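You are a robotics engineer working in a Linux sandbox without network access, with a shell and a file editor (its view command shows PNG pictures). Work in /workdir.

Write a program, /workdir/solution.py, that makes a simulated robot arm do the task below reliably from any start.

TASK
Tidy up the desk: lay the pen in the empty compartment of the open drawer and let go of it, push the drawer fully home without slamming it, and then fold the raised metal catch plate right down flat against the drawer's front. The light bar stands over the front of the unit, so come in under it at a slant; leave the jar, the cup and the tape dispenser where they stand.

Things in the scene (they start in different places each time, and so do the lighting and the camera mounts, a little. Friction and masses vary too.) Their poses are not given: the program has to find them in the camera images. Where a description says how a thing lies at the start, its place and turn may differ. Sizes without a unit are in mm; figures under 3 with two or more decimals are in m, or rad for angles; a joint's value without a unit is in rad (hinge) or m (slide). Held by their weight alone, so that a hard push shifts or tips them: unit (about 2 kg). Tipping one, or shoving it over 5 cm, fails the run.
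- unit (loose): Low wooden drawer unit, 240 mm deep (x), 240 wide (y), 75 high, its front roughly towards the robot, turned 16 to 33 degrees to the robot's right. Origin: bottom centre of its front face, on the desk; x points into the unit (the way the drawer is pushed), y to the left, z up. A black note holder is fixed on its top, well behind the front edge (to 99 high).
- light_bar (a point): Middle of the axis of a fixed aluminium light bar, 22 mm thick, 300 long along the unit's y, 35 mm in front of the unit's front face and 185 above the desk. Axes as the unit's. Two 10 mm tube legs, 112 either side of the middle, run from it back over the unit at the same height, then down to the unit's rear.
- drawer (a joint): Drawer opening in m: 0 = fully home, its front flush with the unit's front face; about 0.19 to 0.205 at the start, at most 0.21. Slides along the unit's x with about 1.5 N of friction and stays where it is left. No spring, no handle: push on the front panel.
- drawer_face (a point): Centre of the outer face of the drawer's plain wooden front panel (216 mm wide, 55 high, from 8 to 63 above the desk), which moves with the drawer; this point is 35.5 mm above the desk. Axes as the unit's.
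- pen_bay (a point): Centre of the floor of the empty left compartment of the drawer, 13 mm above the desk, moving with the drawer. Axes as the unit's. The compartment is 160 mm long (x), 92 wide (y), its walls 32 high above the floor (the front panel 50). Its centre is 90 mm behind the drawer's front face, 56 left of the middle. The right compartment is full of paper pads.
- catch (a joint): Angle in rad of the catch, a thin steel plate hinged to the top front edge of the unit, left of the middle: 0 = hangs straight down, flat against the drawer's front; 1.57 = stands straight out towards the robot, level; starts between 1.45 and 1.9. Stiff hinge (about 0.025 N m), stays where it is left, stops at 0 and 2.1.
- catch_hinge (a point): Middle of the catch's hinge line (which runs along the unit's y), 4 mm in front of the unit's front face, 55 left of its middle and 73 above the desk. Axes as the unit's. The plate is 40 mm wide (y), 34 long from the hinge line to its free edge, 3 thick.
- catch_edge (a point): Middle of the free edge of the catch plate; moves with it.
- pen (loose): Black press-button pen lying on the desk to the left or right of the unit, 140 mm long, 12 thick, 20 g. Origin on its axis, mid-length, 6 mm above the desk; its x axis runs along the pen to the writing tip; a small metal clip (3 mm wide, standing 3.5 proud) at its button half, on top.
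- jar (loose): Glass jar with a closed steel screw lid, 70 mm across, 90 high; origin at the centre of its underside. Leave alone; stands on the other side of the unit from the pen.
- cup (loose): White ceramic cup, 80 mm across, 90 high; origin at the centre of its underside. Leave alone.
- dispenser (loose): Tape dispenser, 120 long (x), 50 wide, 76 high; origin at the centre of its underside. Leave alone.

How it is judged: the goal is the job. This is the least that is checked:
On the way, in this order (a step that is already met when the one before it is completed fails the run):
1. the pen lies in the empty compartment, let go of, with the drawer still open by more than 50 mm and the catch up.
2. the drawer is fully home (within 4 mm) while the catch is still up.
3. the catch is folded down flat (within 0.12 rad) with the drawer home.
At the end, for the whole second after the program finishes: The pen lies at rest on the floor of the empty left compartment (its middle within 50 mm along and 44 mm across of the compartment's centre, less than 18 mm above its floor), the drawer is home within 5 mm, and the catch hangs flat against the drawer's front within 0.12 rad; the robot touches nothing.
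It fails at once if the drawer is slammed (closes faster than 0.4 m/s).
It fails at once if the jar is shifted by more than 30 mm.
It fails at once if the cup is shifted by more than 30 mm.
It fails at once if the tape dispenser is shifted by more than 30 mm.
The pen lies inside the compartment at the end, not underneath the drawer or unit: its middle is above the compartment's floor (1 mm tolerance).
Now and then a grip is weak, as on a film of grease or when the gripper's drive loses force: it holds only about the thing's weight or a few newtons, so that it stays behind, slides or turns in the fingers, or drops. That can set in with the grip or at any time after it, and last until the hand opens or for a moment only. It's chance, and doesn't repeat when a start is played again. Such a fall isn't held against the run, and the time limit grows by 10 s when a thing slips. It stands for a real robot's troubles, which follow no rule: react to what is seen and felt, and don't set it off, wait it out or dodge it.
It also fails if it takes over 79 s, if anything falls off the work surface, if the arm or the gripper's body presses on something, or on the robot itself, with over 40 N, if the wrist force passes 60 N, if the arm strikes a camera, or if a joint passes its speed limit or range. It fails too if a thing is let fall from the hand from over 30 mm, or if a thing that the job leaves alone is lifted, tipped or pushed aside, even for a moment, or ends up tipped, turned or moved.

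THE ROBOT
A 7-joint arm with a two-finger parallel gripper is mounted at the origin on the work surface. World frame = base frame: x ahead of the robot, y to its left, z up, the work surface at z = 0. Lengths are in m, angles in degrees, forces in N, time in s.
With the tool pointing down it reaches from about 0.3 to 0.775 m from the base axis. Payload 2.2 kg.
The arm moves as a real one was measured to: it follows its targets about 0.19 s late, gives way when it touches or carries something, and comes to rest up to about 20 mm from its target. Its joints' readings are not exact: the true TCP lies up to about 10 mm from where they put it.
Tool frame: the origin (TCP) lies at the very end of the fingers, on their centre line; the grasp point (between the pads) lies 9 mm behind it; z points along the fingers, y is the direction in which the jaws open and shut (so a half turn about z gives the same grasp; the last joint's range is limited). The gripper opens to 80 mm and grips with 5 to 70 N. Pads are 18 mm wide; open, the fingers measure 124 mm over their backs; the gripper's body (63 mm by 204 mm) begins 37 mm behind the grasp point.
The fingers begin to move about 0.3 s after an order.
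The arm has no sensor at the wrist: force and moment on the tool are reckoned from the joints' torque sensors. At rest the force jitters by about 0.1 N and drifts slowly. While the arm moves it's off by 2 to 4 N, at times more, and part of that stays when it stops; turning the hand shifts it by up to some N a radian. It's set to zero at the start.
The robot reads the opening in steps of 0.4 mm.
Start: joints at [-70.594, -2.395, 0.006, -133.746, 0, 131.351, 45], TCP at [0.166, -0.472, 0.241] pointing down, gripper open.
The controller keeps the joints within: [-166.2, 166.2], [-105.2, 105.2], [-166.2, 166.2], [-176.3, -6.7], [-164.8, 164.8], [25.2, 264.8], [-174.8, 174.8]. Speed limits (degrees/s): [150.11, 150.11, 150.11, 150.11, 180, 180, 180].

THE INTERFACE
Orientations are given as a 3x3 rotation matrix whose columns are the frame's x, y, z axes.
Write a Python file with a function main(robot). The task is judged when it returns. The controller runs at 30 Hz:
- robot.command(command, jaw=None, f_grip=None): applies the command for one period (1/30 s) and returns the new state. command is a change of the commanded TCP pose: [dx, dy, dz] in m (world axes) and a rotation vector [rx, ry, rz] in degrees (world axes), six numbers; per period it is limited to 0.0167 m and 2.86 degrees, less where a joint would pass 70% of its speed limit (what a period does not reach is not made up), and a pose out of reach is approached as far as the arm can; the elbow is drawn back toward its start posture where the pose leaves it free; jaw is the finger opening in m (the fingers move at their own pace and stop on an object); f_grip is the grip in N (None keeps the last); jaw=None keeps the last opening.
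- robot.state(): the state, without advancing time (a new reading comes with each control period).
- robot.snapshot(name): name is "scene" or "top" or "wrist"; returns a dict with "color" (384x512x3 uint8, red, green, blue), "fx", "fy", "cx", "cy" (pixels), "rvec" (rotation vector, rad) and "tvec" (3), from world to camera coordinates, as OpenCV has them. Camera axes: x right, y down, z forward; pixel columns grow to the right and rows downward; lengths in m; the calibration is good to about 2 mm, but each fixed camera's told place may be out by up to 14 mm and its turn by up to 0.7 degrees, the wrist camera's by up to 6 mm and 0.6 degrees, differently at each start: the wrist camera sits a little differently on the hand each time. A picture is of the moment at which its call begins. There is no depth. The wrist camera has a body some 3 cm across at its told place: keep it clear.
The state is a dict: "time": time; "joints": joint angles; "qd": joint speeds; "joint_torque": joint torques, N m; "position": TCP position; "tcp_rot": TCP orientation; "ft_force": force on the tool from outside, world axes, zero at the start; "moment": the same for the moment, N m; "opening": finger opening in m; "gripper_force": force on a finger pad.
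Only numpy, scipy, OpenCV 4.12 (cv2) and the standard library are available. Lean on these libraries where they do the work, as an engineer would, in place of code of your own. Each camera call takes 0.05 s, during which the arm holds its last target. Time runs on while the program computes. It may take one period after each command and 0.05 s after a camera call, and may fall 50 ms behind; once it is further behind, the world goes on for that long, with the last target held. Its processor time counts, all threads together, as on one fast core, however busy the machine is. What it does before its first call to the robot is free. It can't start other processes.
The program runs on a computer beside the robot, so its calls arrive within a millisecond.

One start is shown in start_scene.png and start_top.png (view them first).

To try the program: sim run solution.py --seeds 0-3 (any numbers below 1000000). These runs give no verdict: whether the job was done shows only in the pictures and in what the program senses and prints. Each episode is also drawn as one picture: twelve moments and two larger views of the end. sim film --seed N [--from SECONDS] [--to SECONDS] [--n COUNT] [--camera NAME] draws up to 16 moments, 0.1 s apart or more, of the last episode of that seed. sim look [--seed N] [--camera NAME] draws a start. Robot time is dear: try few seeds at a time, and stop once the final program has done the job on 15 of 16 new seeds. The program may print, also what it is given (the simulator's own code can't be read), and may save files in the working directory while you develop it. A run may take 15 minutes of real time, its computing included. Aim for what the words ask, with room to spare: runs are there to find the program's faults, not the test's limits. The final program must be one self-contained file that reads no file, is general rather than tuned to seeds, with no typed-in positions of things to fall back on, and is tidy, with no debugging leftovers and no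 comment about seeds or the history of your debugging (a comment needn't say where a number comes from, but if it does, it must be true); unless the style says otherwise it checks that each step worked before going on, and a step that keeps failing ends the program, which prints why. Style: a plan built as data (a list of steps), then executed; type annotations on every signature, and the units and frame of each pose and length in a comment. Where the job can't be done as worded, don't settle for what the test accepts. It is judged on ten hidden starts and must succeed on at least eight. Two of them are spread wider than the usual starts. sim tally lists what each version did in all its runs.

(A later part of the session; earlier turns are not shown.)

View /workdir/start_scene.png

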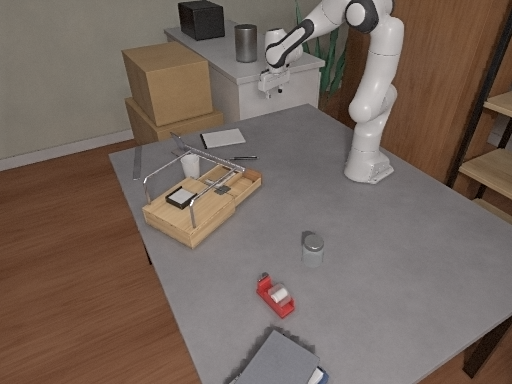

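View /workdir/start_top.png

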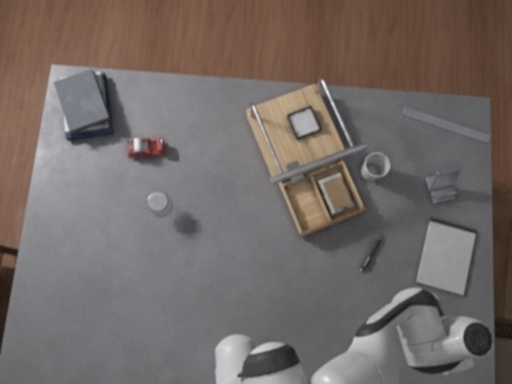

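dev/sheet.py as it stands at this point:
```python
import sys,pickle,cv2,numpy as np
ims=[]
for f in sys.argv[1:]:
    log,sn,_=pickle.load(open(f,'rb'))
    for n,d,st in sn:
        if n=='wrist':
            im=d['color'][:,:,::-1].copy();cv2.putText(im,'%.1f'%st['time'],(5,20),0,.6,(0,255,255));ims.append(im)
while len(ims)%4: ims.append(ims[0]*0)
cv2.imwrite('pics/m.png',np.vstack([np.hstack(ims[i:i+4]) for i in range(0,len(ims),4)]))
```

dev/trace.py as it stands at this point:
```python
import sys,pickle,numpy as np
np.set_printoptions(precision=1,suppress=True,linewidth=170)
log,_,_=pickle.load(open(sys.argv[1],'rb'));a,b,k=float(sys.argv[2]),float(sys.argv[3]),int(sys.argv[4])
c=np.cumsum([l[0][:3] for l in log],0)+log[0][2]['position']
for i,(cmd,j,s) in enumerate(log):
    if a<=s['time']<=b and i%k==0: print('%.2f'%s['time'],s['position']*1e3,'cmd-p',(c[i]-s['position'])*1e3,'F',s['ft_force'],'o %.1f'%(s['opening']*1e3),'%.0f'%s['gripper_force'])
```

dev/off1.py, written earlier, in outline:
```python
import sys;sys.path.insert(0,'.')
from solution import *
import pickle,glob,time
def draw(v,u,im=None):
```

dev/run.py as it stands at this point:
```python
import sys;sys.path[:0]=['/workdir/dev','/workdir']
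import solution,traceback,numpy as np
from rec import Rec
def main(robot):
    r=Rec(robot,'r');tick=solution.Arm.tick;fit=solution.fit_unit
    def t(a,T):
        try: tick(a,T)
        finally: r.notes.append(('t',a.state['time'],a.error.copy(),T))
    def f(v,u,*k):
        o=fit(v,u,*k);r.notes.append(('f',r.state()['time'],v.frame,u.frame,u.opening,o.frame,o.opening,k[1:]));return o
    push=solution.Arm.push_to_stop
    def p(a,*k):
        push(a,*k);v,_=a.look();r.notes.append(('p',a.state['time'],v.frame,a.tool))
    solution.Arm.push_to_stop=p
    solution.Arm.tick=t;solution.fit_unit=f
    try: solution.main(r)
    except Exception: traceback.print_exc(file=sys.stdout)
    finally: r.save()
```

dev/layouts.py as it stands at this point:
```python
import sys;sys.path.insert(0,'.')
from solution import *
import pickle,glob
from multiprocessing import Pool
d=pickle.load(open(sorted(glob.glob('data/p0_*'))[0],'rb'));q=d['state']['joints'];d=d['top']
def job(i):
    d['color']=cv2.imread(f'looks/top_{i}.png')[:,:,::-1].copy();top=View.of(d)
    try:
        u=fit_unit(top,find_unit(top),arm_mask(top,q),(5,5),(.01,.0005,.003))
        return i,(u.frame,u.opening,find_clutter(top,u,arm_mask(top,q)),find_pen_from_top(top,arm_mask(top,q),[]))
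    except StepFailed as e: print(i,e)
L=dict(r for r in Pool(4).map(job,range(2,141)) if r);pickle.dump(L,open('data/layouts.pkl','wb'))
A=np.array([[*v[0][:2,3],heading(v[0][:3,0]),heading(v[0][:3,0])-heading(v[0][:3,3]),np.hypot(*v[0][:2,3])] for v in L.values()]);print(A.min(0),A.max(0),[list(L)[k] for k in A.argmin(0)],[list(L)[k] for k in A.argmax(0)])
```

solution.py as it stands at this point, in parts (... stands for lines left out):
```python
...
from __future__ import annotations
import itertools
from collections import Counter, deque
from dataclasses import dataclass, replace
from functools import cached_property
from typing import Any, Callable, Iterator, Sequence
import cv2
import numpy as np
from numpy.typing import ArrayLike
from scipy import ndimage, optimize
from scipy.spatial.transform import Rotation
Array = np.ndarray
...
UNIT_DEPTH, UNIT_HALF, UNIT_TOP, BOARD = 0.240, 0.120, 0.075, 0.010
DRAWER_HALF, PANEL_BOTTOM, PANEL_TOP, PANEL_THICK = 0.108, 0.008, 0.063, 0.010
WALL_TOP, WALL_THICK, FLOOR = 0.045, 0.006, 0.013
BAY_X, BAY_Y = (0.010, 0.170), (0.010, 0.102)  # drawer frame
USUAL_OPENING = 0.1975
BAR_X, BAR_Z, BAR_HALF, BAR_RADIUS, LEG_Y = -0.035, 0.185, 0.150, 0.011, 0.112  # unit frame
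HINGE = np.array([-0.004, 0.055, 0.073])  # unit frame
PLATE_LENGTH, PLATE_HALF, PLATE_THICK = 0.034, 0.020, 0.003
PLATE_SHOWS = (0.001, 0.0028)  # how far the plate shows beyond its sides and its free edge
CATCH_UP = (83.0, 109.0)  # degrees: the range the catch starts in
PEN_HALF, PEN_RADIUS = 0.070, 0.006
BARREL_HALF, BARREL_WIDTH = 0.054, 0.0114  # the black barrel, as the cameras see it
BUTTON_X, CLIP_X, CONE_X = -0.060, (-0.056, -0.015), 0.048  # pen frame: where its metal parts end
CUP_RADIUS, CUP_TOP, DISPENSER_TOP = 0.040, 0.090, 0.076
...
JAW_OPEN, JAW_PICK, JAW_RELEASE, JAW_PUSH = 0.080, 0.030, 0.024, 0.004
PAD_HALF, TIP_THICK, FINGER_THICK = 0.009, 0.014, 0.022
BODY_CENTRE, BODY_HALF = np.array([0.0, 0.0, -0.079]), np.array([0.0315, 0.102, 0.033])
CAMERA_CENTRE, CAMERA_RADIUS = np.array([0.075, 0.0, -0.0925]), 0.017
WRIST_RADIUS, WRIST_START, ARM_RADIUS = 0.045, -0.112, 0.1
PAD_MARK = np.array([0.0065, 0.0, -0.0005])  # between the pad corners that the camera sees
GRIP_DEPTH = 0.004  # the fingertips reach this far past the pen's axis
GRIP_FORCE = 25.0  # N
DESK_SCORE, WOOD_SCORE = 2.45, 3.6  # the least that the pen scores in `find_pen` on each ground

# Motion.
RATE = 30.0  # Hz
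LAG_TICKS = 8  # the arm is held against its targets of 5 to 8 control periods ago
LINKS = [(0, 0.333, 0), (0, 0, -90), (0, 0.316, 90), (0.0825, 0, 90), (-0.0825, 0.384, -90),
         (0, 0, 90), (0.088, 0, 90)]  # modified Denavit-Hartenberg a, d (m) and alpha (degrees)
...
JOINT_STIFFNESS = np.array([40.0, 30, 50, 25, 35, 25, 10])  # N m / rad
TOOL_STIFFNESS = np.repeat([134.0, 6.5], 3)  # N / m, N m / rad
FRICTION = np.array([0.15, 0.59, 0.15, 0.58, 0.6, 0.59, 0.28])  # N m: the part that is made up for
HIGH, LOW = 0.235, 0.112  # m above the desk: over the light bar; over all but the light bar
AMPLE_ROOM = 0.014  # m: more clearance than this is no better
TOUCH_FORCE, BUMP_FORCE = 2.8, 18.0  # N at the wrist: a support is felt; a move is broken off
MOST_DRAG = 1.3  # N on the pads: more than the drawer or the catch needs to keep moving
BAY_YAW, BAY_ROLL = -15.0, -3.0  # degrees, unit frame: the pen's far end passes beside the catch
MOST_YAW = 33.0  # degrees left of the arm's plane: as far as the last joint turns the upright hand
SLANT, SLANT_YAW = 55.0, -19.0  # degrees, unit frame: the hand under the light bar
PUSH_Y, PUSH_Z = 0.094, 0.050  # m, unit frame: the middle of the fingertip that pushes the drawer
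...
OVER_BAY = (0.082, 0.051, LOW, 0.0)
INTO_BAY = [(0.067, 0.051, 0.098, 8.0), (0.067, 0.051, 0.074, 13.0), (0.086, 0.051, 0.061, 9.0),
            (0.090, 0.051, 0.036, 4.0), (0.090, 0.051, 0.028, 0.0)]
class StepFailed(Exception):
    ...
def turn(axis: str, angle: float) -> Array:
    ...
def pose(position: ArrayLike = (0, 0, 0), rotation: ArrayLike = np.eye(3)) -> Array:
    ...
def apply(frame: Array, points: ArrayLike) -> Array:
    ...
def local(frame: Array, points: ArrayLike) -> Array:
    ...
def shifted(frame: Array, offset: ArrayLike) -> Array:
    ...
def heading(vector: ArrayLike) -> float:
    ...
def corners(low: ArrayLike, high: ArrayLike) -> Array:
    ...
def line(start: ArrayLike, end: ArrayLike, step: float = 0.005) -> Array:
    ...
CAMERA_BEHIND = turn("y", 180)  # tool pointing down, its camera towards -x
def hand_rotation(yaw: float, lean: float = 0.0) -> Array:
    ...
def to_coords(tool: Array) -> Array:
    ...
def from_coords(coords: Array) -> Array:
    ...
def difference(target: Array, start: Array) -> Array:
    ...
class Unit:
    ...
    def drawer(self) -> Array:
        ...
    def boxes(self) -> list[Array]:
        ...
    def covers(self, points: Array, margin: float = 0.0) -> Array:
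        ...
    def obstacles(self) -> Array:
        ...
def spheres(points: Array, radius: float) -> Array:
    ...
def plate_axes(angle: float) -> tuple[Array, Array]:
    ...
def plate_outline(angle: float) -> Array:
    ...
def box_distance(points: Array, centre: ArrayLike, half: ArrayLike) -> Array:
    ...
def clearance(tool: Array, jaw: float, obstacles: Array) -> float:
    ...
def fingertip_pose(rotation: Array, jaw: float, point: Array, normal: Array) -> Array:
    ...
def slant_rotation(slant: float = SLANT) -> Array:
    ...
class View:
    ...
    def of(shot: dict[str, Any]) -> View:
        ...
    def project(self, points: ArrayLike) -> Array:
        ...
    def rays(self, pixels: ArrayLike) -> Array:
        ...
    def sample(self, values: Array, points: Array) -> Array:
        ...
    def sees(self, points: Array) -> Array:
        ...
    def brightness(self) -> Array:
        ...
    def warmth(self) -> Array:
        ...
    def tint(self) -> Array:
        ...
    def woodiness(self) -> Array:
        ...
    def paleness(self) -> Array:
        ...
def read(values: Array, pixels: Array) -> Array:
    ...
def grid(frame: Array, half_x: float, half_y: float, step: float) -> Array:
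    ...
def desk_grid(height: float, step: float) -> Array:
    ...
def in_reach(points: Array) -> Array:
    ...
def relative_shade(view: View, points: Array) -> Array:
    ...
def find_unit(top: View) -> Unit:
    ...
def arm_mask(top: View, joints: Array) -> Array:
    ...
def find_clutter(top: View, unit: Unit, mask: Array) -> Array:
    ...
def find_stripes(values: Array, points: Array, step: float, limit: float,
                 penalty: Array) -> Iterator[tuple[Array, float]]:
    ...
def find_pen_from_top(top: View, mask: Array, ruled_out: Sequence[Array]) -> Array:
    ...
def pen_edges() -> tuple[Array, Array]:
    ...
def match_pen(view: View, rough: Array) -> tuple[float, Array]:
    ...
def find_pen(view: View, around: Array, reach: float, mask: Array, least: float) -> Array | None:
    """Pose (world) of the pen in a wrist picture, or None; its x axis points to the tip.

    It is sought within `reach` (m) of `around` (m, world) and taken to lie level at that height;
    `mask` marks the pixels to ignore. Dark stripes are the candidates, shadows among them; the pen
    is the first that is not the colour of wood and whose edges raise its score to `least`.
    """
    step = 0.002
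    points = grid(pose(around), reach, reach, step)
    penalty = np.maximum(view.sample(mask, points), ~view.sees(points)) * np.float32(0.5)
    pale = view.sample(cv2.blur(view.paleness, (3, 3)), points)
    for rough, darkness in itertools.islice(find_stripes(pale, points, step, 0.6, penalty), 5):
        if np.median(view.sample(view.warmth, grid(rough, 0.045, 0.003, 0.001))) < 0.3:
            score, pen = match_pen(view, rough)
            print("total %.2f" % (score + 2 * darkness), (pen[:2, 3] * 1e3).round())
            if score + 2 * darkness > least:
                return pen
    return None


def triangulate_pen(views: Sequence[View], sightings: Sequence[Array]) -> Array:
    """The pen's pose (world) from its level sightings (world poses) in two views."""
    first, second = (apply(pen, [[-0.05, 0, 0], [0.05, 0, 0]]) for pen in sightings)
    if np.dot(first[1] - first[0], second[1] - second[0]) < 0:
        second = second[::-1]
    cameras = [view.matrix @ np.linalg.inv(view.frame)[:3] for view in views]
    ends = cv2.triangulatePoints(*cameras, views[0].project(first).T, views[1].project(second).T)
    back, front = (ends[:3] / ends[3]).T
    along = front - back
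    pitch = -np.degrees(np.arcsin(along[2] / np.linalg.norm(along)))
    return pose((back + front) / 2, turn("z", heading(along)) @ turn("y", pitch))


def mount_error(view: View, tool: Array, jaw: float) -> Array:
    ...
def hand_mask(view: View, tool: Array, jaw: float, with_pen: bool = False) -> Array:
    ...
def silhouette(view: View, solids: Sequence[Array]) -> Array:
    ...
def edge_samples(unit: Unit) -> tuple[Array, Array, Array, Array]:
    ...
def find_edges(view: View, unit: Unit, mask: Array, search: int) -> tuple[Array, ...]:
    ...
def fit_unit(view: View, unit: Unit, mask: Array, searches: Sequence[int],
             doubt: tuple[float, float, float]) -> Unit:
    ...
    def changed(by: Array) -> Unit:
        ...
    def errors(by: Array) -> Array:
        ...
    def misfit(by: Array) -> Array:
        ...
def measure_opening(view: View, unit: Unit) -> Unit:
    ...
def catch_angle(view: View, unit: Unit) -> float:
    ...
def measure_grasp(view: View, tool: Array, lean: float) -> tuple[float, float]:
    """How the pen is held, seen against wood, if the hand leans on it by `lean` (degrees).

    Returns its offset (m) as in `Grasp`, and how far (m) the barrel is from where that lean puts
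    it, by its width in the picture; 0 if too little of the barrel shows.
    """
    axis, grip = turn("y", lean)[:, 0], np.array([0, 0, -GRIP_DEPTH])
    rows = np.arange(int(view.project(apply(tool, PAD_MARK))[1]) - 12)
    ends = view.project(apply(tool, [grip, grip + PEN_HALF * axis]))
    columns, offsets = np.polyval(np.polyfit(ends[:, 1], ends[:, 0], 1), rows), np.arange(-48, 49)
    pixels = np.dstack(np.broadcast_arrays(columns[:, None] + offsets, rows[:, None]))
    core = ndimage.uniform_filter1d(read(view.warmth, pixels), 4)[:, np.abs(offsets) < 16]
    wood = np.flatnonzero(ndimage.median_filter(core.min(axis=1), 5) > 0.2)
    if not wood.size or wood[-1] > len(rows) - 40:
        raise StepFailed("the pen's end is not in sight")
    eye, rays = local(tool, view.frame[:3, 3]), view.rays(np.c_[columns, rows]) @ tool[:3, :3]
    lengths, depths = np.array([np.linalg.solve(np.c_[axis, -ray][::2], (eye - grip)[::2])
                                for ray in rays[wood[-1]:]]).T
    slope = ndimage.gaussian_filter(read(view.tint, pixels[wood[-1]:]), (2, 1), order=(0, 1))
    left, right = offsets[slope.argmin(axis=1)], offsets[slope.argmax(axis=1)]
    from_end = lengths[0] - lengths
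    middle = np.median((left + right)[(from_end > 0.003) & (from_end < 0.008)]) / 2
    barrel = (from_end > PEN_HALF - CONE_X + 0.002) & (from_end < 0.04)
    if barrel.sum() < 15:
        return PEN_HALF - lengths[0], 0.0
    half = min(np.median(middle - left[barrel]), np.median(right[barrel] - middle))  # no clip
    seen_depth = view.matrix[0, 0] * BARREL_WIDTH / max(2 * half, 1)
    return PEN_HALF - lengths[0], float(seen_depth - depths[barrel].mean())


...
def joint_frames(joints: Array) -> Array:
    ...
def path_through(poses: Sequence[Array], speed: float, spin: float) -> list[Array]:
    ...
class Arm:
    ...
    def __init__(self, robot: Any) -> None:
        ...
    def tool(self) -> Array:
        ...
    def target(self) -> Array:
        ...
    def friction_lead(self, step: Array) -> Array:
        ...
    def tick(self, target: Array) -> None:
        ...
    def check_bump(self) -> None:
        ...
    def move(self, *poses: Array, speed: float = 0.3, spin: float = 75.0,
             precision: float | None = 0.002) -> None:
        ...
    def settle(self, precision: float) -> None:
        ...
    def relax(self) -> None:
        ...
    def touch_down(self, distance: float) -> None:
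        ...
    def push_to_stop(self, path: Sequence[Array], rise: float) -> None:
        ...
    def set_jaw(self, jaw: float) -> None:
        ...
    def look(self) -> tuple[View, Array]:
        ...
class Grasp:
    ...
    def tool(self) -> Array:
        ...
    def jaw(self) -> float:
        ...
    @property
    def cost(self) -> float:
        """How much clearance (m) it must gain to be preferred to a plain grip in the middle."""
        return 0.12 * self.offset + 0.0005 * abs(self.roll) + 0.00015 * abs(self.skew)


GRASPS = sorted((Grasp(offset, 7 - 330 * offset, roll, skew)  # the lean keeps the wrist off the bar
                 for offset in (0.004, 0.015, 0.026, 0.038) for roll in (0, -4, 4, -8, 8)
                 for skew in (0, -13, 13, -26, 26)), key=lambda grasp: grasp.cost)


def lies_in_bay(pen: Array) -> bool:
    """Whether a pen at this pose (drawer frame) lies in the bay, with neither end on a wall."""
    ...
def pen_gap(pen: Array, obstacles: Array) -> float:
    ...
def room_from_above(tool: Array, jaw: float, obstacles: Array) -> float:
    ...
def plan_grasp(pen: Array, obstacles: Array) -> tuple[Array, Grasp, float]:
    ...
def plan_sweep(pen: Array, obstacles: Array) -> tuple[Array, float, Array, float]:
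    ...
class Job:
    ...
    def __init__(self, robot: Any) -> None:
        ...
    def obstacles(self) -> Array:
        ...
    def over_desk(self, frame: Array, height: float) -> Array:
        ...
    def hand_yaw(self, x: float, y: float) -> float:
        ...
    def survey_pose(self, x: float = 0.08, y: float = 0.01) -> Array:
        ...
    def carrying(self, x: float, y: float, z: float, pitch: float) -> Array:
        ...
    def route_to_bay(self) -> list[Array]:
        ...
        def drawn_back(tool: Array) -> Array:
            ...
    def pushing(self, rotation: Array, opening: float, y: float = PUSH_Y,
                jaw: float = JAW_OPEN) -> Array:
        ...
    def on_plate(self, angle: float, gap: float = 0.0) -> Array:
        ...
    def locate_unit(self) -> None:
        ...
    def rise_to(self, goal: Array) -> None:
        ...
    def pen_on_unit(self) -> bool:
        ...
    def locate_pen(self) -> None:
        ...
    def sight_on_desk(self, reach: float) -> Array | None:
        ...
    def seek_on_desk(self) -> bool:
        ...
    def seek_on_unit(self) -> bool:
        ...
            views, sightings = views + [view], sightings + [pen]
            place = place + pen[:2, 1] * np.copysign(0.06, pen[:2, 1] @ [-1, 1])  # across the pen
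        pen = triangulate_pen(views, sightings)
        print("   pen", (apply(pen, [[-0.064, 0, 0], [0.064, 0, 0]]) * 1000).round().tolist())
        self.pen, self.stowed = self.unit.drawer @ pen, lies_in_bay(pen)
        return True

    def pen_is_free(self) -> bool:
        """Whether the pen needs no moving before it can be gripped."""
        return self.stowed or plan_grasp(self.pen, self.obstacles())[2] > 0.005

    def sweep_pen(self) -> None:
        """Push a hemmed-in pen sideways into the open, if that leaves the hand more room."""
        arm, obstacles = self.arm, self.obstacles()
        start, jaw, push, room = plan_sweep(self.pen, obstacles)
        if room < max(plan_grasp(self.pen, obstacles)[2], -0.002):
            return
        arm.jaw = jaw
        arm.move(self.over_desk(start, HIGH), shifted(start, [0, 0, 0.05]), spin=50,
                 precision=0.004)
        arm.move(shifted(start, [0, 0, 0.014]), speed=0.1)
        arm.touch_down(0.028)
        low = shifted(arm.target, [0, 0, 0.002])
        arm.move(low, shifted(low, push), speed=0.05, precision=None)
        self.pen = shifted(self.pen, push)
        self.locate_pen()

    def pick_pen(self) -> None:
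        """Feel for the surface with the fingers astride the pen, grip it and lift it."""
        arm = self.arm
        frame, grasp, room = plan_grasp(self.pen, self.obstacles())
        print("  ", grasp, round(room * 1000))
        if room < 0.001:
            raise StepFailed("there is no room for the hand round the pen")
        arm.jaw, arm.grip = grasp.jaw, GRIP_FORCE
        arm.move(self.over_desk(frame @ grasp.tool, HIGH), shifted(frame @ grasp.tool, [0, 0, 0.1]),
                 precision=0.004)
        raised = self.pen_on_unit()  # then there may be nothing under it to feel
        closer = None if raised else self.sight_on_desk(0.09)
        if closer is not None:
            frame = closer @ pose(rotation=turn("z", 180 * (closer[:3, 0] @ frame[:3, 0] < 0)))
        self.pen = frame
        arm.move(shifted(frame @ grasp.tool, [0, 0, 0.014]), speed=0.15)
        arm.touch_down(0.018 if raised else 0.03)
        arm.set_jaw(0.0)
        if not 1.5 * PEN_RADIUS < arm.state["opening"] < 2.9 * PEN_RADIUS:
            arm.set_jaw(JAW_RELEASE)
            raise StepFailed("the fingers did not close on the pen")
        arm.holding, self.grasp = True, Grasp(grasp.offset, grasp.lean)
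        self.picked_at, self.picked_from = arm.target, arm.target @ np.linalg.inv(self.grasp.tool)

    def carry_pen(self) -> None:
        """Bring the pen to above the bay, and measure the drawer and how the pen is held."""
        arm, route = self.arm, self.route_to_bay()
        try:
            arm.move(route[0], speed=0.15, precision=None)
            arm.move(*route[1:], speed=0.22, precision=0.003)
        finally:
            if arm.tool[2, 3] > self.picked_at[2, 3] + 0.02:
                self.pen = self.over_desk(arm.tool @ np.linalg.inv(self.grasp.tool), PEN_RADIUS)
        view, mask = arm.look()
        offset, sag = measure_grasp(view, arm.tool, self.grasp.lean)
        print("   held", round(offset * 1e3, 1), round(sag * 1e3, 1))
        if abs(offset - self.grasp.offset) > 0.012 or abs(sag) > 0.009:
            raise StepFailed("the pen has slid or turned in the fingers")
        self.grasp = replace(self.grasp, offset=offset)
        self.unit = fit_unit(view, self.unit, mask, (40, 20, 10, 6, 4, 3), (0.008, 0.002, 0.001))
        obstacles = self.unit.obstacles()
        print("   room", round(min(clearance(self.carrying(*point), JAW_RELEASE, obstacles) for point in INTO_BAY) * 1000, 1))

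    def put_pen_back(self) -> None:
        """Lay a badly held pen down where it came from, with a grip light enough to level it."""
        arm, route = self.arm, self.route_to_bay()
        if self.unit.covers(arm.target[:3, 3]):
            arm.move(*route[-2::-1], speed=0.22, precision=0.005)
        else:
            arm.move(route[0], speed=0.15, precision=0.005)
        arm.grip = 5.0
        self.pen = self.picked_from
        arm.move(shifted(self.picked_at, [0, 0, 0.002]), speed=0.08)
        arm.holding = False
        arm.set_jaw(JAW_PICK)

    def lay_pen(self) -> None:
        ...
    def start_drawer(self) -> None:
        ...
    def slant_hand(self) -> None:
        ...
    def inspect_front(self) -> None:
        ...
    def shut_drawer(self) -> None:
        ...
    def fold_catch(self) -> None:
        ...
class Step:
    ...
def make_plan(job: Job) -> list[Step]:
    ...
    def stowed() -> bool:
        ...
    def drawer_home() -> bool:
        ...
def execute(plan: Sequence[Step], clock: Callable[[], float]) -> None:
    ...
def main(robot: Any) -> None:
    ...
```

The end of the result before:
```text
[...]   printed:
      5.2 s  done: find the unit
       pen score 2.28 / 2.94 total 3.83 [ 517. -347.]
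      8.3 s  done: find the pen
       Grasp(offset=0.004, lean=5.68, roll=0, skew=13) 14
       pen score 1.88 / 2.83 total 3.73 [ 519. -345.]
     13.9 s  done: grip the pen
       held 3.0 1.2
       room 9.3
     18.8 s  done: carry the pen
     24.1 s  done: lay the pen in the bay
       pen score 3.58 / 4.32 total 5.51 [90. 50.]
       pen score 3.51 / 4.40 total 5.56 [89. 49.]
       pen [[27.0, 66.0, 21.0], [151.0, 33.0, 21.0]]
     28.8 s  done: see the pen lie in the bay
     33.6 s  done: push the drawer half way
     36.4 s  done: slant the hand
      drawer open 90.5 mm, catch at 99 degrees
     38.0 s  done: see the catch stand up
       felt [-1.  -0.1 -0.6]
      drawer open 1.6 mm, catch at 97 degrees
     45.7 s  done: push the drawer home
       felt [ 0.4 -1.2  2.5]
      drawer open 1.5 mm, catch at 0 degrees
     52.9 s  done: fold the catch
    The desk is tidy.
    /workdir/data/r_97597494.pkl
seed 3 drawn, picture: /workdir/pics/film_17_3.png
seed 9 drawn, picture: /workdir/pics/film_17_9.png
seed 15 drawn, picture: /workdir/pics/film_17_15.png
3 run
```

```bash
cd /workdir && mv data/r_98080274.pkl data/done/s15b.pkl; mv data/r_97640748.pkl data/done/s9.pkl; mv data/r_97597494.pkl data/done/s3.pkl; python3 dev/sheet.py data/done/s15b.pkl; python3 dev/trace.py data/done/s15b.pkl 14.5 22 8
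```

View /workdir/pics/m.png

```text
14.57 [ 450.4 -256.7   23.4] cmd-p [-1.9  3.5 -2.1] F [-0.2  0.3  0.7] o 38.6 0
14.83 [ 448.7 -255.9   21. ] cmd-p [ 5.1 -0.3 -5.6] F [ 0.4 -0.1  1.6] o 38.6 0
15.10 [ 448.5 -255.2   15.6] cmd-p [ 6.3 -1.7 -6.4] F [-0.2 -0.2  1.3] o 38.6 0
15.37 [ 449.2 -255.3    9.2] cmd-p [ 5.7 -2.7 -5.5] F [0.  0.2 1.2] o 38.6 0
15.63 [ 449.7 -255.7    6.1] cmd-p [ 4.9 -2.1 -1.5] F [-4.6  2.4  9.7] o 38.6 4
15.90 [ 449.8 -255.6    6.2] cmd-p [ 4.8 -1.9 -1.6] F [-5.9  3.   7.9] o 38.6 3
16.17 [ 450.3 -255.6    6.2] cmd-p [ 2.9 -2.2 -1.5] F [-0.8 -0.   2.3] o 16.6 3
16.43 [ 450.  -256.2    6.2] cmd-p [-0.6  1.1  5.7] F [-0.5  0.3  1.8] o 11.2 24
16.70 [ 451.2 -257.     9.5] cmd-p [-6.   4.6 35. ] F [-0.3 -0.2  1.2] o 10.1 25
16.97 [ 454.2 -260.7   42.4] cmd-p [-11.4  11.1  47.1] F [-0.9 -0.7  0.5] o 10.1 25
17.23 [ 452.3 -259.3   92. ] cmd-p [-11.7  12.3  31.5] F [ 0.4 -0.  -0.2] o 10.1 25
17.50 [ 448.3 -255.5  122.7] cmd-p [-5.1  7.8  1.4] F [-0.2 -0.7  1.5] o 10.1 25
17.77 [ 446.  -250.9  121.3] cmd-p [-1.4 11.2  0.4] F [ 0.  -0.4  0.6] o 10.1 25
18.03 [ 451.1 -237.2  119.2] cmd-p [-6.4 12.9  7. ] F [-1.   0.6  1.4] o 10.1 25
18.30 [ 454.  -221.3  117.6] cmd-p [-10.8  12.2   8.7] F [-0.6 -0.5  0.3] o 10.1 25
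18.57 [ 453.2 -206.1  118.1] cmd-p [-9.8 13.4  8.1] F [-1.1  0.3  0.8] o 10.1 25
18.83 [ 453.5 -188.7  118.4] cmd-p [-9.8 11.8  6.8] F [-0.8  0.8  0.7] o 10.1 25
19.10 [ 453.7 -172.7  117.5] cmd-p [-9.3 11.8  7.1] F [-3.  -0.8  0.5] o 10.1 25
19.37 [ 454.  -157.   116.8] cmd-p [-8.7 12.7  7.3] F [-2.1  0.8  1.3] o 10.1 25
19.63 [ 454.4 -141.2  116.3] cmd-p [-7.9 14.   7.3] F [-2.5 -2.4  1. ] o 10.1 25
19.90 [ 455.3 -123.6  115.7] cmd-p [-7.7 13.1  7.4] F [-2.4 -2.2 -0.7] o 10.1 25
20.17 [ 456.1 -106.7  115.2] cmd-p [-6.3 12.   7.5] F [-2.5 -3.1  1.5] o 10.1 25
20.43 [457.4 -90.7 114.7] cmd-p [-4.  12.4  6.7] F [-1.4 -2.9  0.9] o 10.1 25
20.70 [458.  -74.6 114.1] cmd-p [ 0.1 13.6  5.1] F [-2.1 -3.3  2.1] o 10.1 25
20.97 [457.2 -57.9 113.3] cmd-p [ 3.  14.4  3.2] F [-2.5 -3.6 -0.3] o 10.1 25
21.23 [459.2 -41.1 114.4] cmd-p [13.6  9.7  1.3] F [ 0.2 -3.1  1.7] o 10.1 25
21.50 [470.9 -27.9 115.4] cmd-p [ 7.9 -4.  -1.4] F [-0.3 -1.5  0.7] o 10.1 25
21.77 [474.9 -31.2 112. ] cmd-p [ 2.9 -2.2  2.9] F [-1.  -1.6  0.6] o 10.1 25
```

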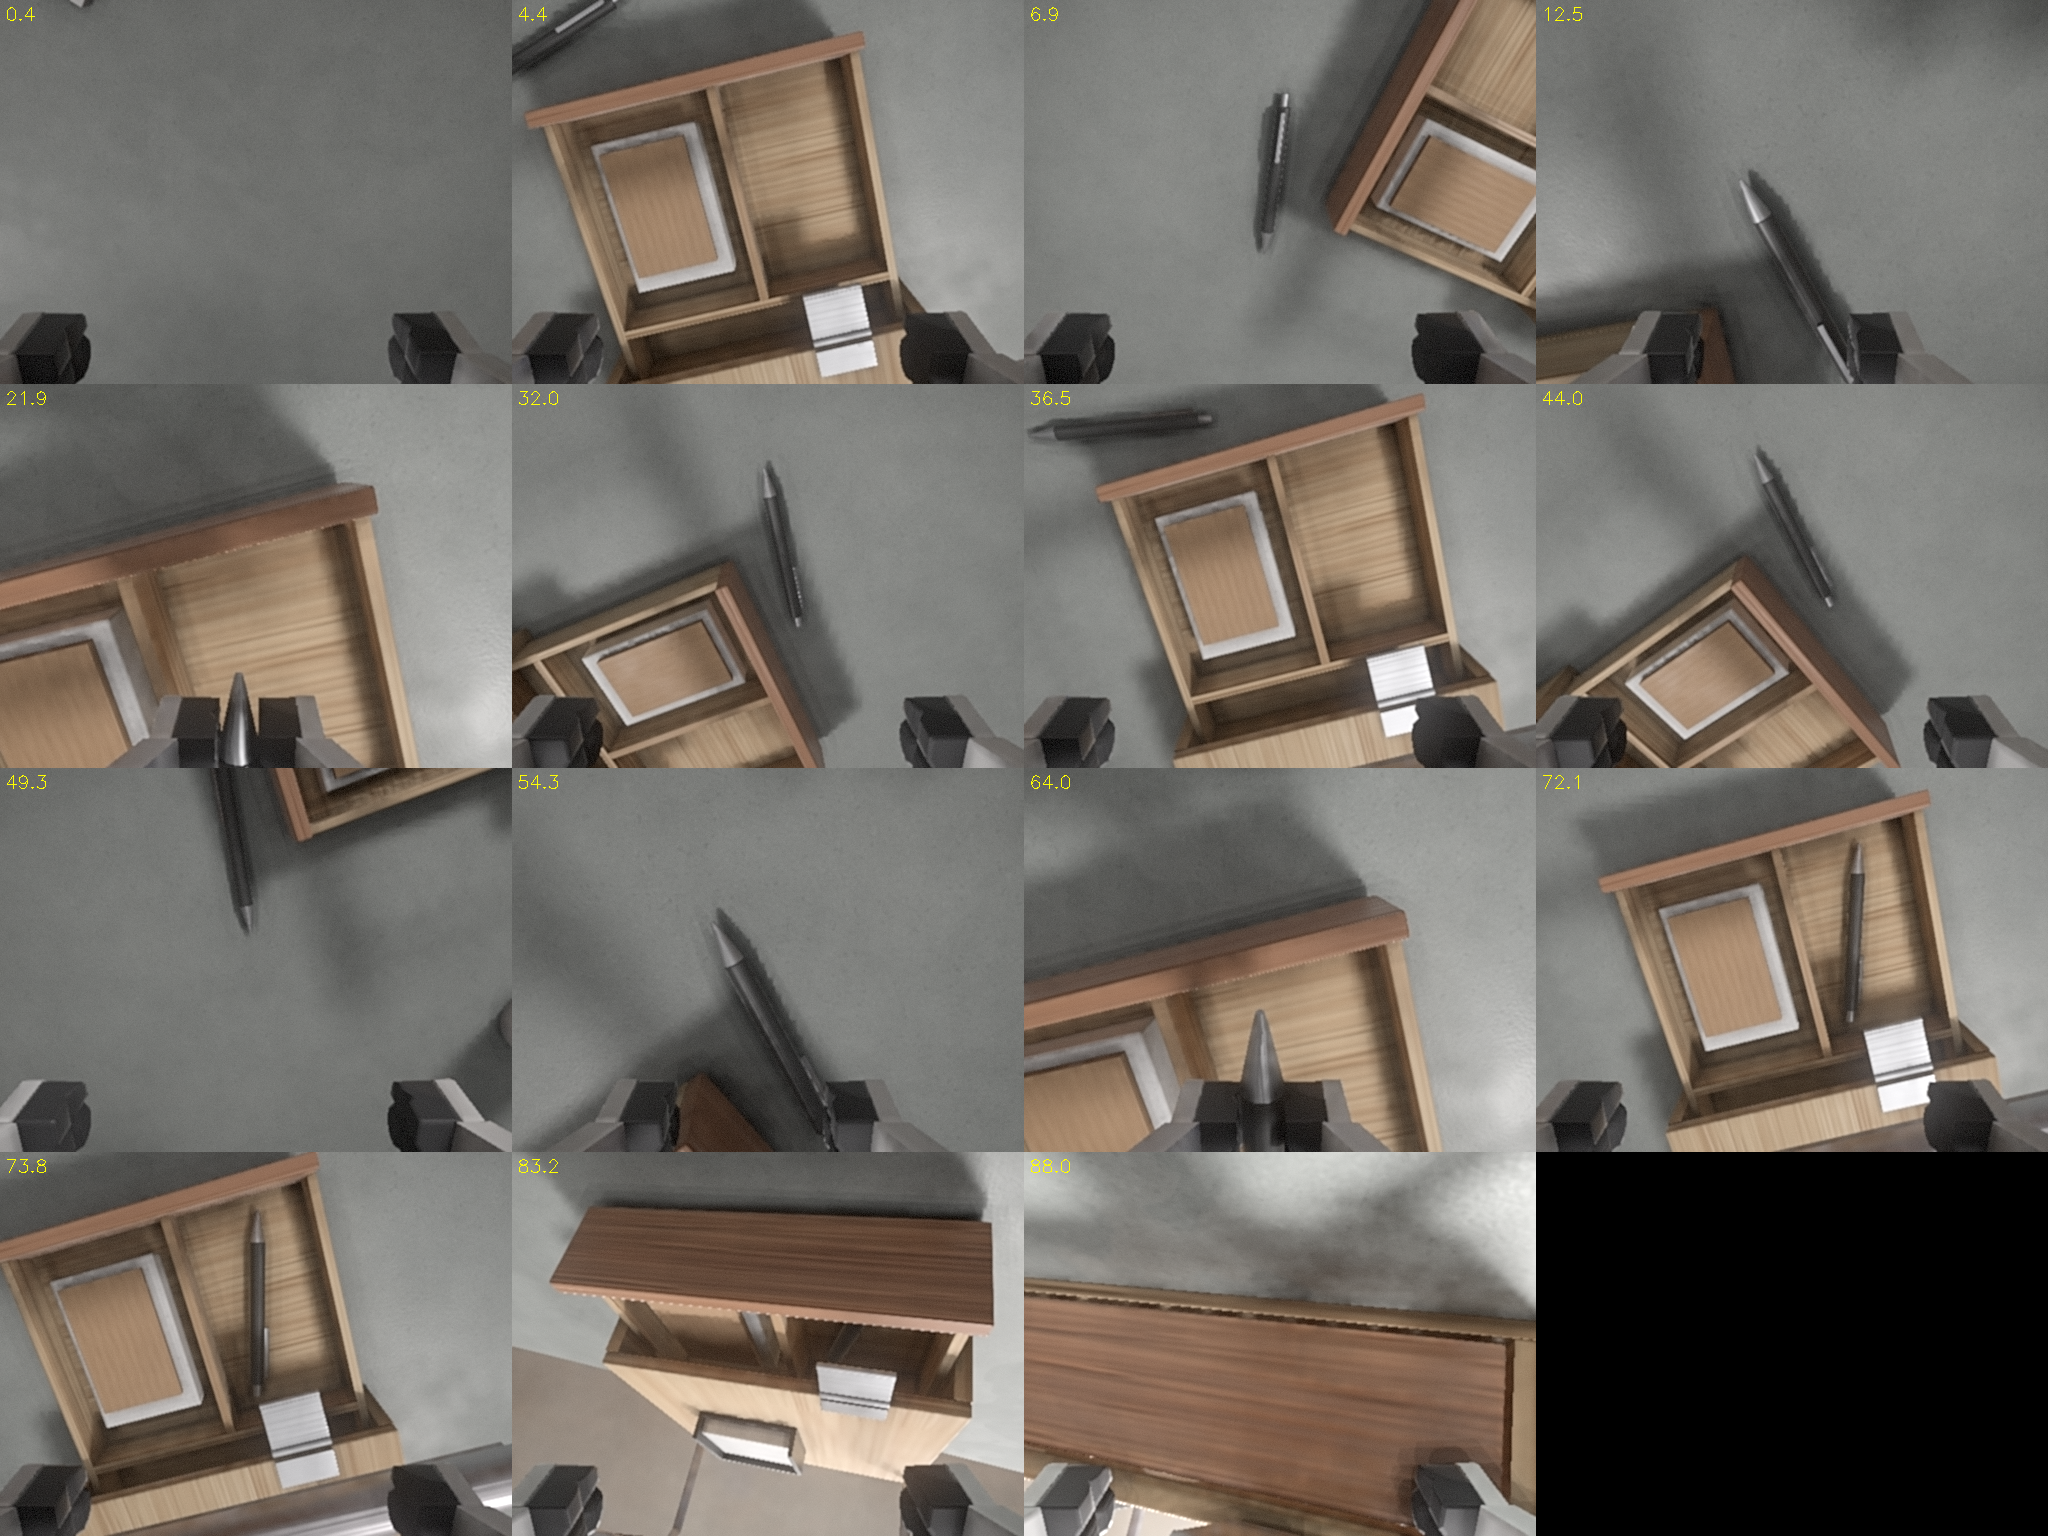

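```bash
cd /workdir && python3 - <<'E'
s=open('solution.py').read()
def rep(a,b,n=1):
    global s
    assert s.count(a)==n,(s.count(a),a)
    s=s.replace(a,b)
def between(a,b,new):
    global s
    i=s.index(a);j=s.index(b,i);s=s[:i]+new+s[j:]
between("    is the first that is not the colour of wood","def triangulate_pen",'''    is the one, not the colour of wood, with the best score for darkness and edges over `least`.
    """
    step, best, best_score = 0.002, None, least
    points = grid(pose(around), reach, reach, step)
    penalty = np.maximum(view.sample(mask, points), ~view.sees(points)) * np.float32(0.5)
    pale = view.sample(cv2.blur(view.paleness, (3, 3)), points)
    for rough, darkness in itertools.islice(find_stripes(pale, points, step, 0.6, penalty), 5):
        if np.median(view.sample(view.warmth, grid(rough, 0.045, 0.003, 0.001))) < 0.3:
            edges, pen = match_pen(view, rough)
            print("total %.2f" % (edges + 2 * darkness), (pen[:2, 3] * 1e3).round())
            if edges + 2 * darkness > best_score:
                best, best_score = pen, edges + 2 * darkness
            if best_score > least + 0.6:  # beyond doubt
                break
    return best


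''')
rep("DESK_SCORE, WOOD_SCORE = 2.45, 3.6","DESK_SCORE, WOOD_SCORE = 2.2, 3.5")
rep("(0.004, 0.015, 0.026, 0.038)","(0.004, 0.015, 0.025, 0.035)")
rep("wood[-1] > len(rows) - 40","wood[-1] > len(rows) - 10")
rep('''    middle = np.median((left + right)[(from_end > 0.003) & (from_end < 0.008)]) / 2
    barrel = (from_end > PEN_HALF - CONE_X + 0.002) & (from_end < 0.04)
    if barrel.sum() < 15:
        return PEN_HALF - lengths[0], 0.0
''','''    barrel = (from_end > PEN_HALF - CONE_X + 0.002) & (from_end < 0.04)
    if barrel.sum() < 15:
        return PEN_HALF - lengths[0], 0.0
    middle = np.median((left + right)[(from_end > 0.003) & (from_end < 0.008)]) / 2
''')
rep("> 0.012 or abs(sag) > 0.009","> 0.016 or abs(sag) > 0.011")
rep("arm.grip = 5.0","arm.grip = 8.0")
rep('''        arm.move(self.over_desk(frame @ grasp.tool, HIGH), shifted(frame @ grasp.tool, [0, 0, 0.1]),
                 precision=0.004)
''','''        overlook = shifted(frame @ grasp.tool, [0, 0, 0.1 + 2.5 * grasp.offset])  # all of the pen
        arm.move(self.over_desk(overlook, HIGH), overlook, precision=0.004)
''')
between("    def pen_is_free(","        arm.jaw = jaw",'''    def grasp_merit(self) -> float:
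        """The best grasp's clearance less its cost (m)."""
        _, grasp, room = plan_grasp(self.pen, self.obstacles())
        return room - grasp.cost

    def pen_is_free(self) -> bool:
        """Whether the pen needs no moving before it can be gripped."""
        return self.stowed or self.grasp_merit() > 0.002

    def sweep_pen(self) -> None:
        """Push a hemmed-in pen sideways into the open, if that leaves the hand more room."""
        arm = self.arm
        start, jaw, push, room = plan_sweep(self.pen, self.obstacles())
        if room < max(self.grasp_merit() + 0.005, -0.002):
            return
''')
open('solution.py','w').write(s)
E
python3 - <<'E'
import sys;sys.path[:0]=['.','dev']
from solution import *
from off1 import draw,desc
import pickle
L=pickle.load(open('data/layouts.pkl','rb'))
for i,(U,o,cl,p) in L.items():
    O=np.vstack([Unit(U,o).obstacles(),cl]);f,g,r=plan_grasp(p,O)
    if r-g.cost<.006: print(i,(g.offset,g.roll,g.skew),round(r*1e3),round((r-g.cost)*1e3),'sweep',round(plan_sweep(p,O)[3]*1e3),end='; ')
print()
ims=[]
for k in ('3','9','15b'):
    log,sn,notes=pickle.load(open(f'data/done/s{k}.pkl','rb'));u=None
    for n in notes:
        if n[0]=='f' and n[6]<.15: u=Unit(n[5],n[6]);print(k,*desc(u))
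        if n[0]=='p':
            _,d,st=[s for s in sn if s[2]['time']<=n[1]][-1];v=replace(View.of(d),frame=n[2]);im=draw(v,replace(u,opening=0))
            for q in v.project(apply(u.frame,plate_outline(0))): cv2.circle(im,(q*2).astype(int),5,(0,0,255),-1)
            ims.append(cv2.resize(im,(640,480),interpolation=cv2.INTER_AREA))
    P=np.array([s['gripper_force'] for _,_,s in log]);t=np.array([s['time'] for _,_,s in log])
    for n in notes:
        if n[0]=='p': print('   pad',' '.join('%.1f'%x for x in P[(t>n[1]-1.6)&(t<n[1]+.3)][::2]))
ims.append(ims[0]*0);cv2.imwrite('pics/m.png',np.vstack([np.hstack(ims[0::2]),np.hstack(ims[1::2])]))
E
```

View /workdir/pics/m.png

```text
3 (0.004, 0, 13) 4 2 sweep -6; 4 (0.015, -4, 0) 5 1 sweep -29; 15 (0.004, 8, 13) -5 -11 sweep 12; 33 (0.035, -8, 26) 9 -3 sweep 13; 61 (0.004, 0, 26) 8 4 sweep 14; 62 (0.035, 0, 26) -9 -17 sweep 14; 69 (0.035, 0, 26) 14 6 sweep 14; 71 (0.035, 0, -26) -16 -24 sweep 1; 81 (0.004, -8, 0) -21 -25 sweep 2; 113 (0.004, 0, 13) 8 5 sweep -12; 118 (0.035, -8, 26) 3 -9 sweep 14; 122 (0.004, 8, 0) 10 5 sweep -21; 126 (0.004, 0, -26) 4 0 sweep 14; 129 (0.015, -8, 0) -5 -11 sweep 14; 140 (0.004, 8, 0) 5 1 sweep 14; 
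3 [672.1 -67.7   8.9] [24.8 -1.8  0.2] 90.5
3 [671.2 -67.4   8.5] [24.5 -1.8  0.2] 1.6
3 [671.3 -67.6   8.6] [24.5 -1.7  0.2] 1.5
   pad 0.7 0.7 0.7 0.7 0.7 0.8 0.8 0.8 0.8 0.8 0.8 0.8 0.8 0.8 0.8 0.8 0.8 0.8 0.8 0.8 0.8 0.8 2.0 2.1 1.7 1.6 1.4 0.5
   pad 0.4 0.4 0.4 0.4 0.4 0.4 0.4 0.5 0.7 0.7 0.7 0.7 0.6 0.6 0.7 0.7 0.7 0.7 0.7 0.8 0.8 0.8 1.8 2.0 1.9 1.7 1.7 0.5
9 [ 603.9 -118.2    5.8] [28.6 -1.   0.7] 93.3
9 [ 602.7 -119.2    5.4] [28.5 -0.8  0.7] 2.0
9 [ 605.7 -117.3    5.1] [27.8 -0.7  0.6] 2.2
   pad 0.7 0.7 0.6 0.8 0.8 0.8 0.8 0.8 0.8 0.8 0.8 0.8 0.8 0.8 0.8 0.8 0.8 0.8 0.8 0.8 0.8 0.8 1.9 2.1 2.1 2.1 2.1 0.8
   pad 0.5 0.5 0.5 0.5 0.5 0.5 0.5 0.5 0.5 0.5 0.6 0.6 0.6 0.6 0.6 0.6 0.6 0.6 0.7 0.7 0.7 0.7 1.8 2.1 2.1 2.0 2.0 0.7
15b [640.7 -32.9  10.1] [15.4 -2.1  0.5] 82.9
   pad 0.8 0.8 0.8 0.8 0.7 0.7 0.7 0.7 0.8 0.8 0.8 0.8 0.8 0.8 0.8 0.8 0.8 0.8 0.8 0.8 0.8 0.8 1.8 1.9 1.8 1.8 1.6 0.2
```

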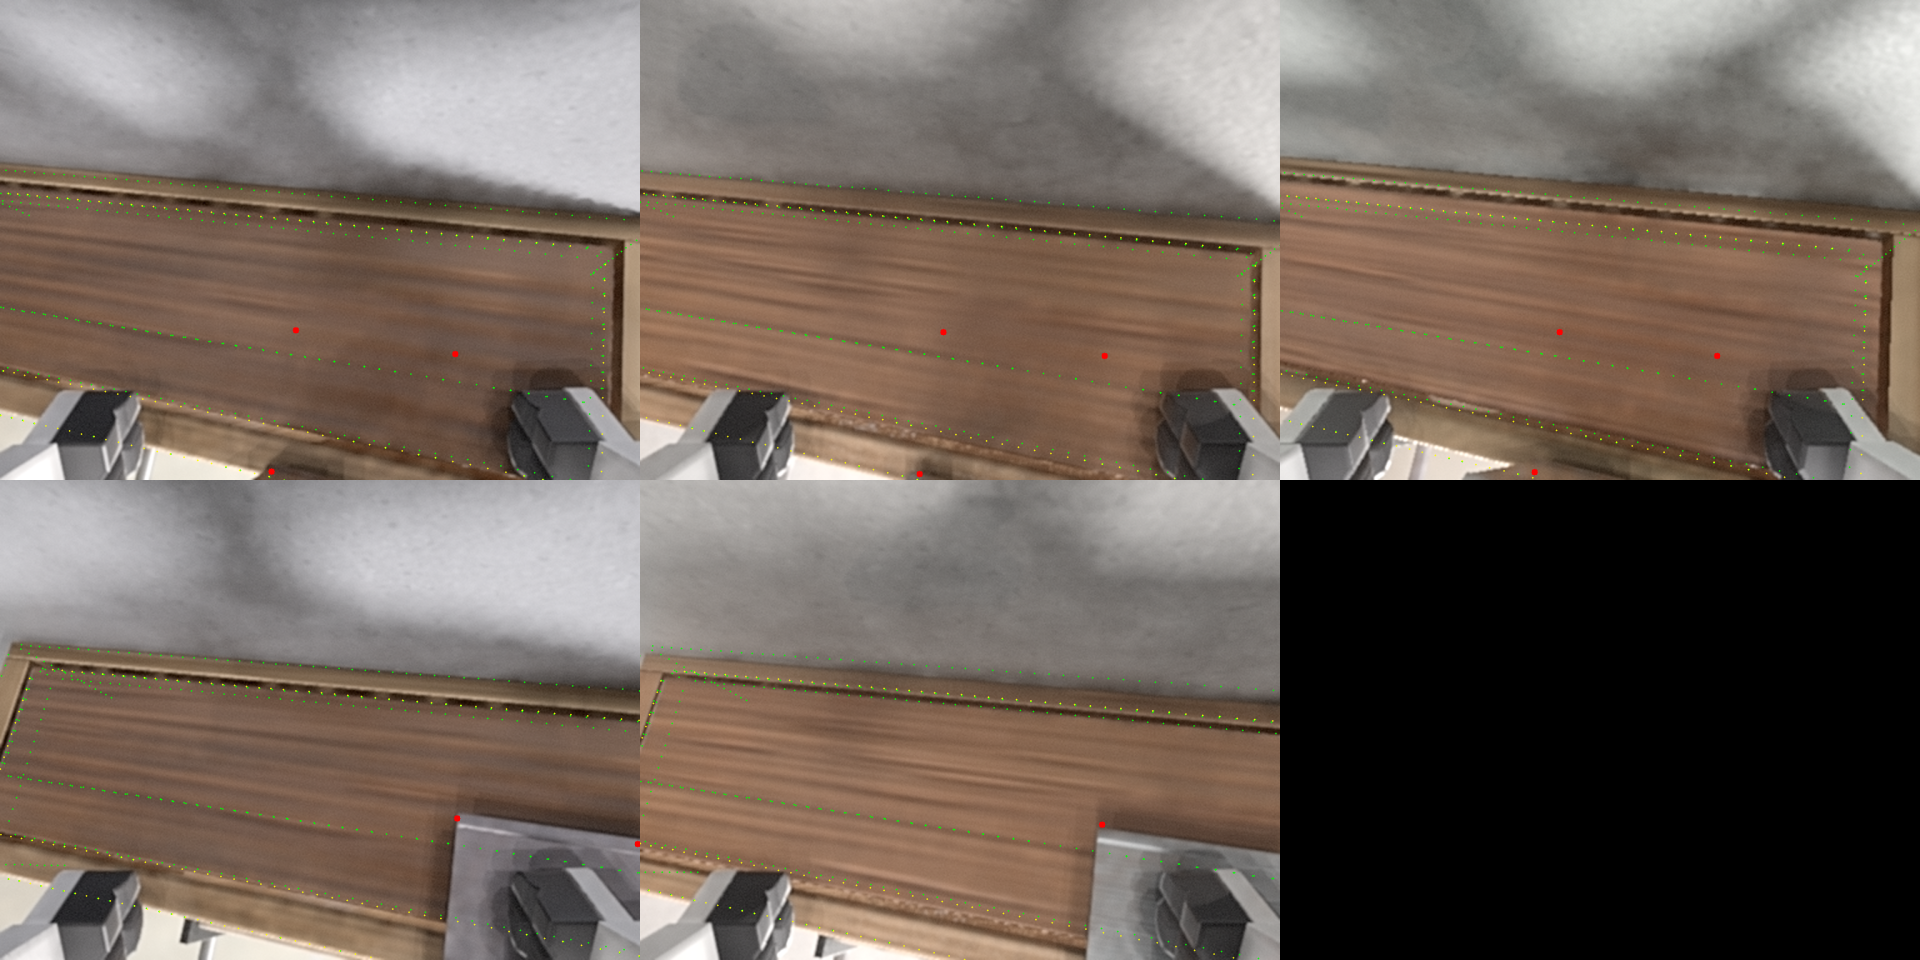

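```bash
cd /workdir && sim run dev/run.py --seeds 15,62,71
```

```text
seed 15: ran (62.85 s, 2.88 s of it while the program computed)
  peaks (forces smoothed over 0.04 s; joint_speed as a share of its limit): {'wrist_N': 12.82, 'joint_speed': 0.43}
  printed:
      4.8 s  done: find the unit
       pen score 1.84 / 2.53 total 3.07 [ 430. -223.]
      6.8 s  done: find the pen
       pen score 2.20 / 2.13 total 3.26 [ 357. -251.]
     19.0 s  done: make room round the pen
       Grasp(offset=0.004, lean=5.68, roll=0, skew=0) 14
       pen score 1.98 / 2.16 total 3.23 [ 365. -255.]
     24.5 s  done: grip the pen
       held 0.4 -1.3
       room 9.3
     28.1 s  done: carry the pen
     33.4 s  done: lay the pen in the bay
       pen score 3.51 / 3.89 total 5.07 [91. 47.]
       pen score 3.43 / 3.84 total 5.01 [91. 48.]
       pen [[30.0, 64.0, 16.0], [153.0, 31.0, 16.0]]
     38.1 s  done: see the pen lie in the bay
     42.8 s  done: push the drawer half way
     45.6 s  done: slant the hand
      drawer open 87.4 mm, catch at 91 degrees
     47.3 s  done: see the catch stand up
       felt [-3.1 -0.5 -0.8]
      drawer open 1.5 mm, catch at 89 degrees
     54.7 s  done: push the drawer home
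       felt [-2.1 -0.6  2.3]
      drawer open 2.1 mm, catch at 0 degrees
     61.4 s  done: fold the catch
    The desk is tidy.
    /workdir/data/r_99464556.pkl
seed 62: ran (69.38 s, 2.98 s of it while the program computed)
  peaks (forces smoothed over 0.04 s; joint_speed as a share of its limit): {'wrist_N': 7.58, 'joint_speed': 0.58}
  printed:
      5.3 s  done: find the unit
       pen score 3.37 / 2.63 total 4.37 [532. 406.]
      8.2 s  done: find the pen
       pen score 2.34 / 2.60 total 3.72 [463. 389.]
     20.9 s  done: make room round the pen
       Grasp(offset=0.004, lean=5.68, roll=0, skew=0) 14
       pen score 1.80 / 2.27 total 3.23 [462. 391.]
     26.7 s  done: grip the pen
       held -9.3 8.9
       room -11.0
     31.1 s  done: carry the pen
     36.3 s  done: lay the pen in the bay
       pen score 3.23 / 3.37 total 4.55 [106.  45.]
       pen score 3.80 / 3.45 total 5.00 [95. 50.]
       pen [[34.0, 67.0, 53.0], [155.0, 26.0, 37.0]]
     41.2 s  failed: see the pen lie in the bay: what is seen afterwards is not as it should be
       pen score 3.55 / 3.39 total 4.72 [95. 50.]
       pen score 3.76 / 3.56 total 4.96 [95. 50.]
       pen [[155.0, 29.0, 22.0], [34.0, 70.0, 22.0]]
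     44.1 s  done: find the pen
     48.9 s  done: push the drawer half way
     51.7 s  done: slant the hand
      drawer open 80.0 mm, catch at 120 degrees
     53.2 s  done: see the catch stand up
       felt [ 5.  -0.5 -0.2]
      drawer open 1.7 mm, catch at 108 degrees
     61.1 s  done: push the drawer home
       felt [-3.8 -0.2  1.9]
      drawer open 1.9 mm, catch at 1 degrees
     68.0 s  done: fold the catch
    The desk is tidy.
    /workdir/data/r_99544776.pkl
seed 71: ran (15.9 s, 4.42 s of it while the program computed)
  peaks (forces smoothed over 0.04 s; joint_speed as a share of its limit): {'wrist_N': 1.04, 'joint_speed': 0.49}
  printed:
      5.1 s  done: find the unit
       pen score 1.68 / 2.50 total 3.25 [590. 287.]
      9.6 s  done: find the pen
      9.9 s  done: make room round the pen
       Grasp(offset=0.025, lean=-1.25, roll=0, skew=-26) -4
     10.1 s  failed: grip the pen: there is no room for the hand round the pen
       pen score 1.67 / 2.40 total 3.12 [590. 287.]
     11.3 s  done: find the pen
     11.7 s  done: make room round the pen
       Grasp(offset=0.025, lean=-1.25, roll=0, skew=-26) -4
     11.9 s  failed: grip the pen: there is no room for the hand round the pen
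       pen score 1.59 / 2.33 total 3.06 [590. 287.]
     12.7 s  done: find the pen
     13.1 s  done: make room round the pen
       Grasp(offset=0.025, lean=-1.25, roll=0, skew=-26) -4
     13.2 s  failed: grip the pen: there is no room for the hand round the pen
       pen score 1.61 / 2.39 total 3.11 [590. 287.]
     14.2 s  done: find the pen
     14.5 s  done: make room round the pen
       Grasp(offset=0.025, lean=-1.25, roll=0, skew=-26) -4
     14.6 s  failed: grip the pen: there is no room for the hand round the pen
    Giving up: 'grip the pen' has failed 4 times.
    /workdir/data/r_99065646.pkl
seed 15 drawn, picture: /workdir/pics/film_20_15.png
seed 62 drawn, picture: /workdir/pics/film_20_62.png
seed 71 drawn, picture: /workdir/pics/film_20_71.png
3 run
```

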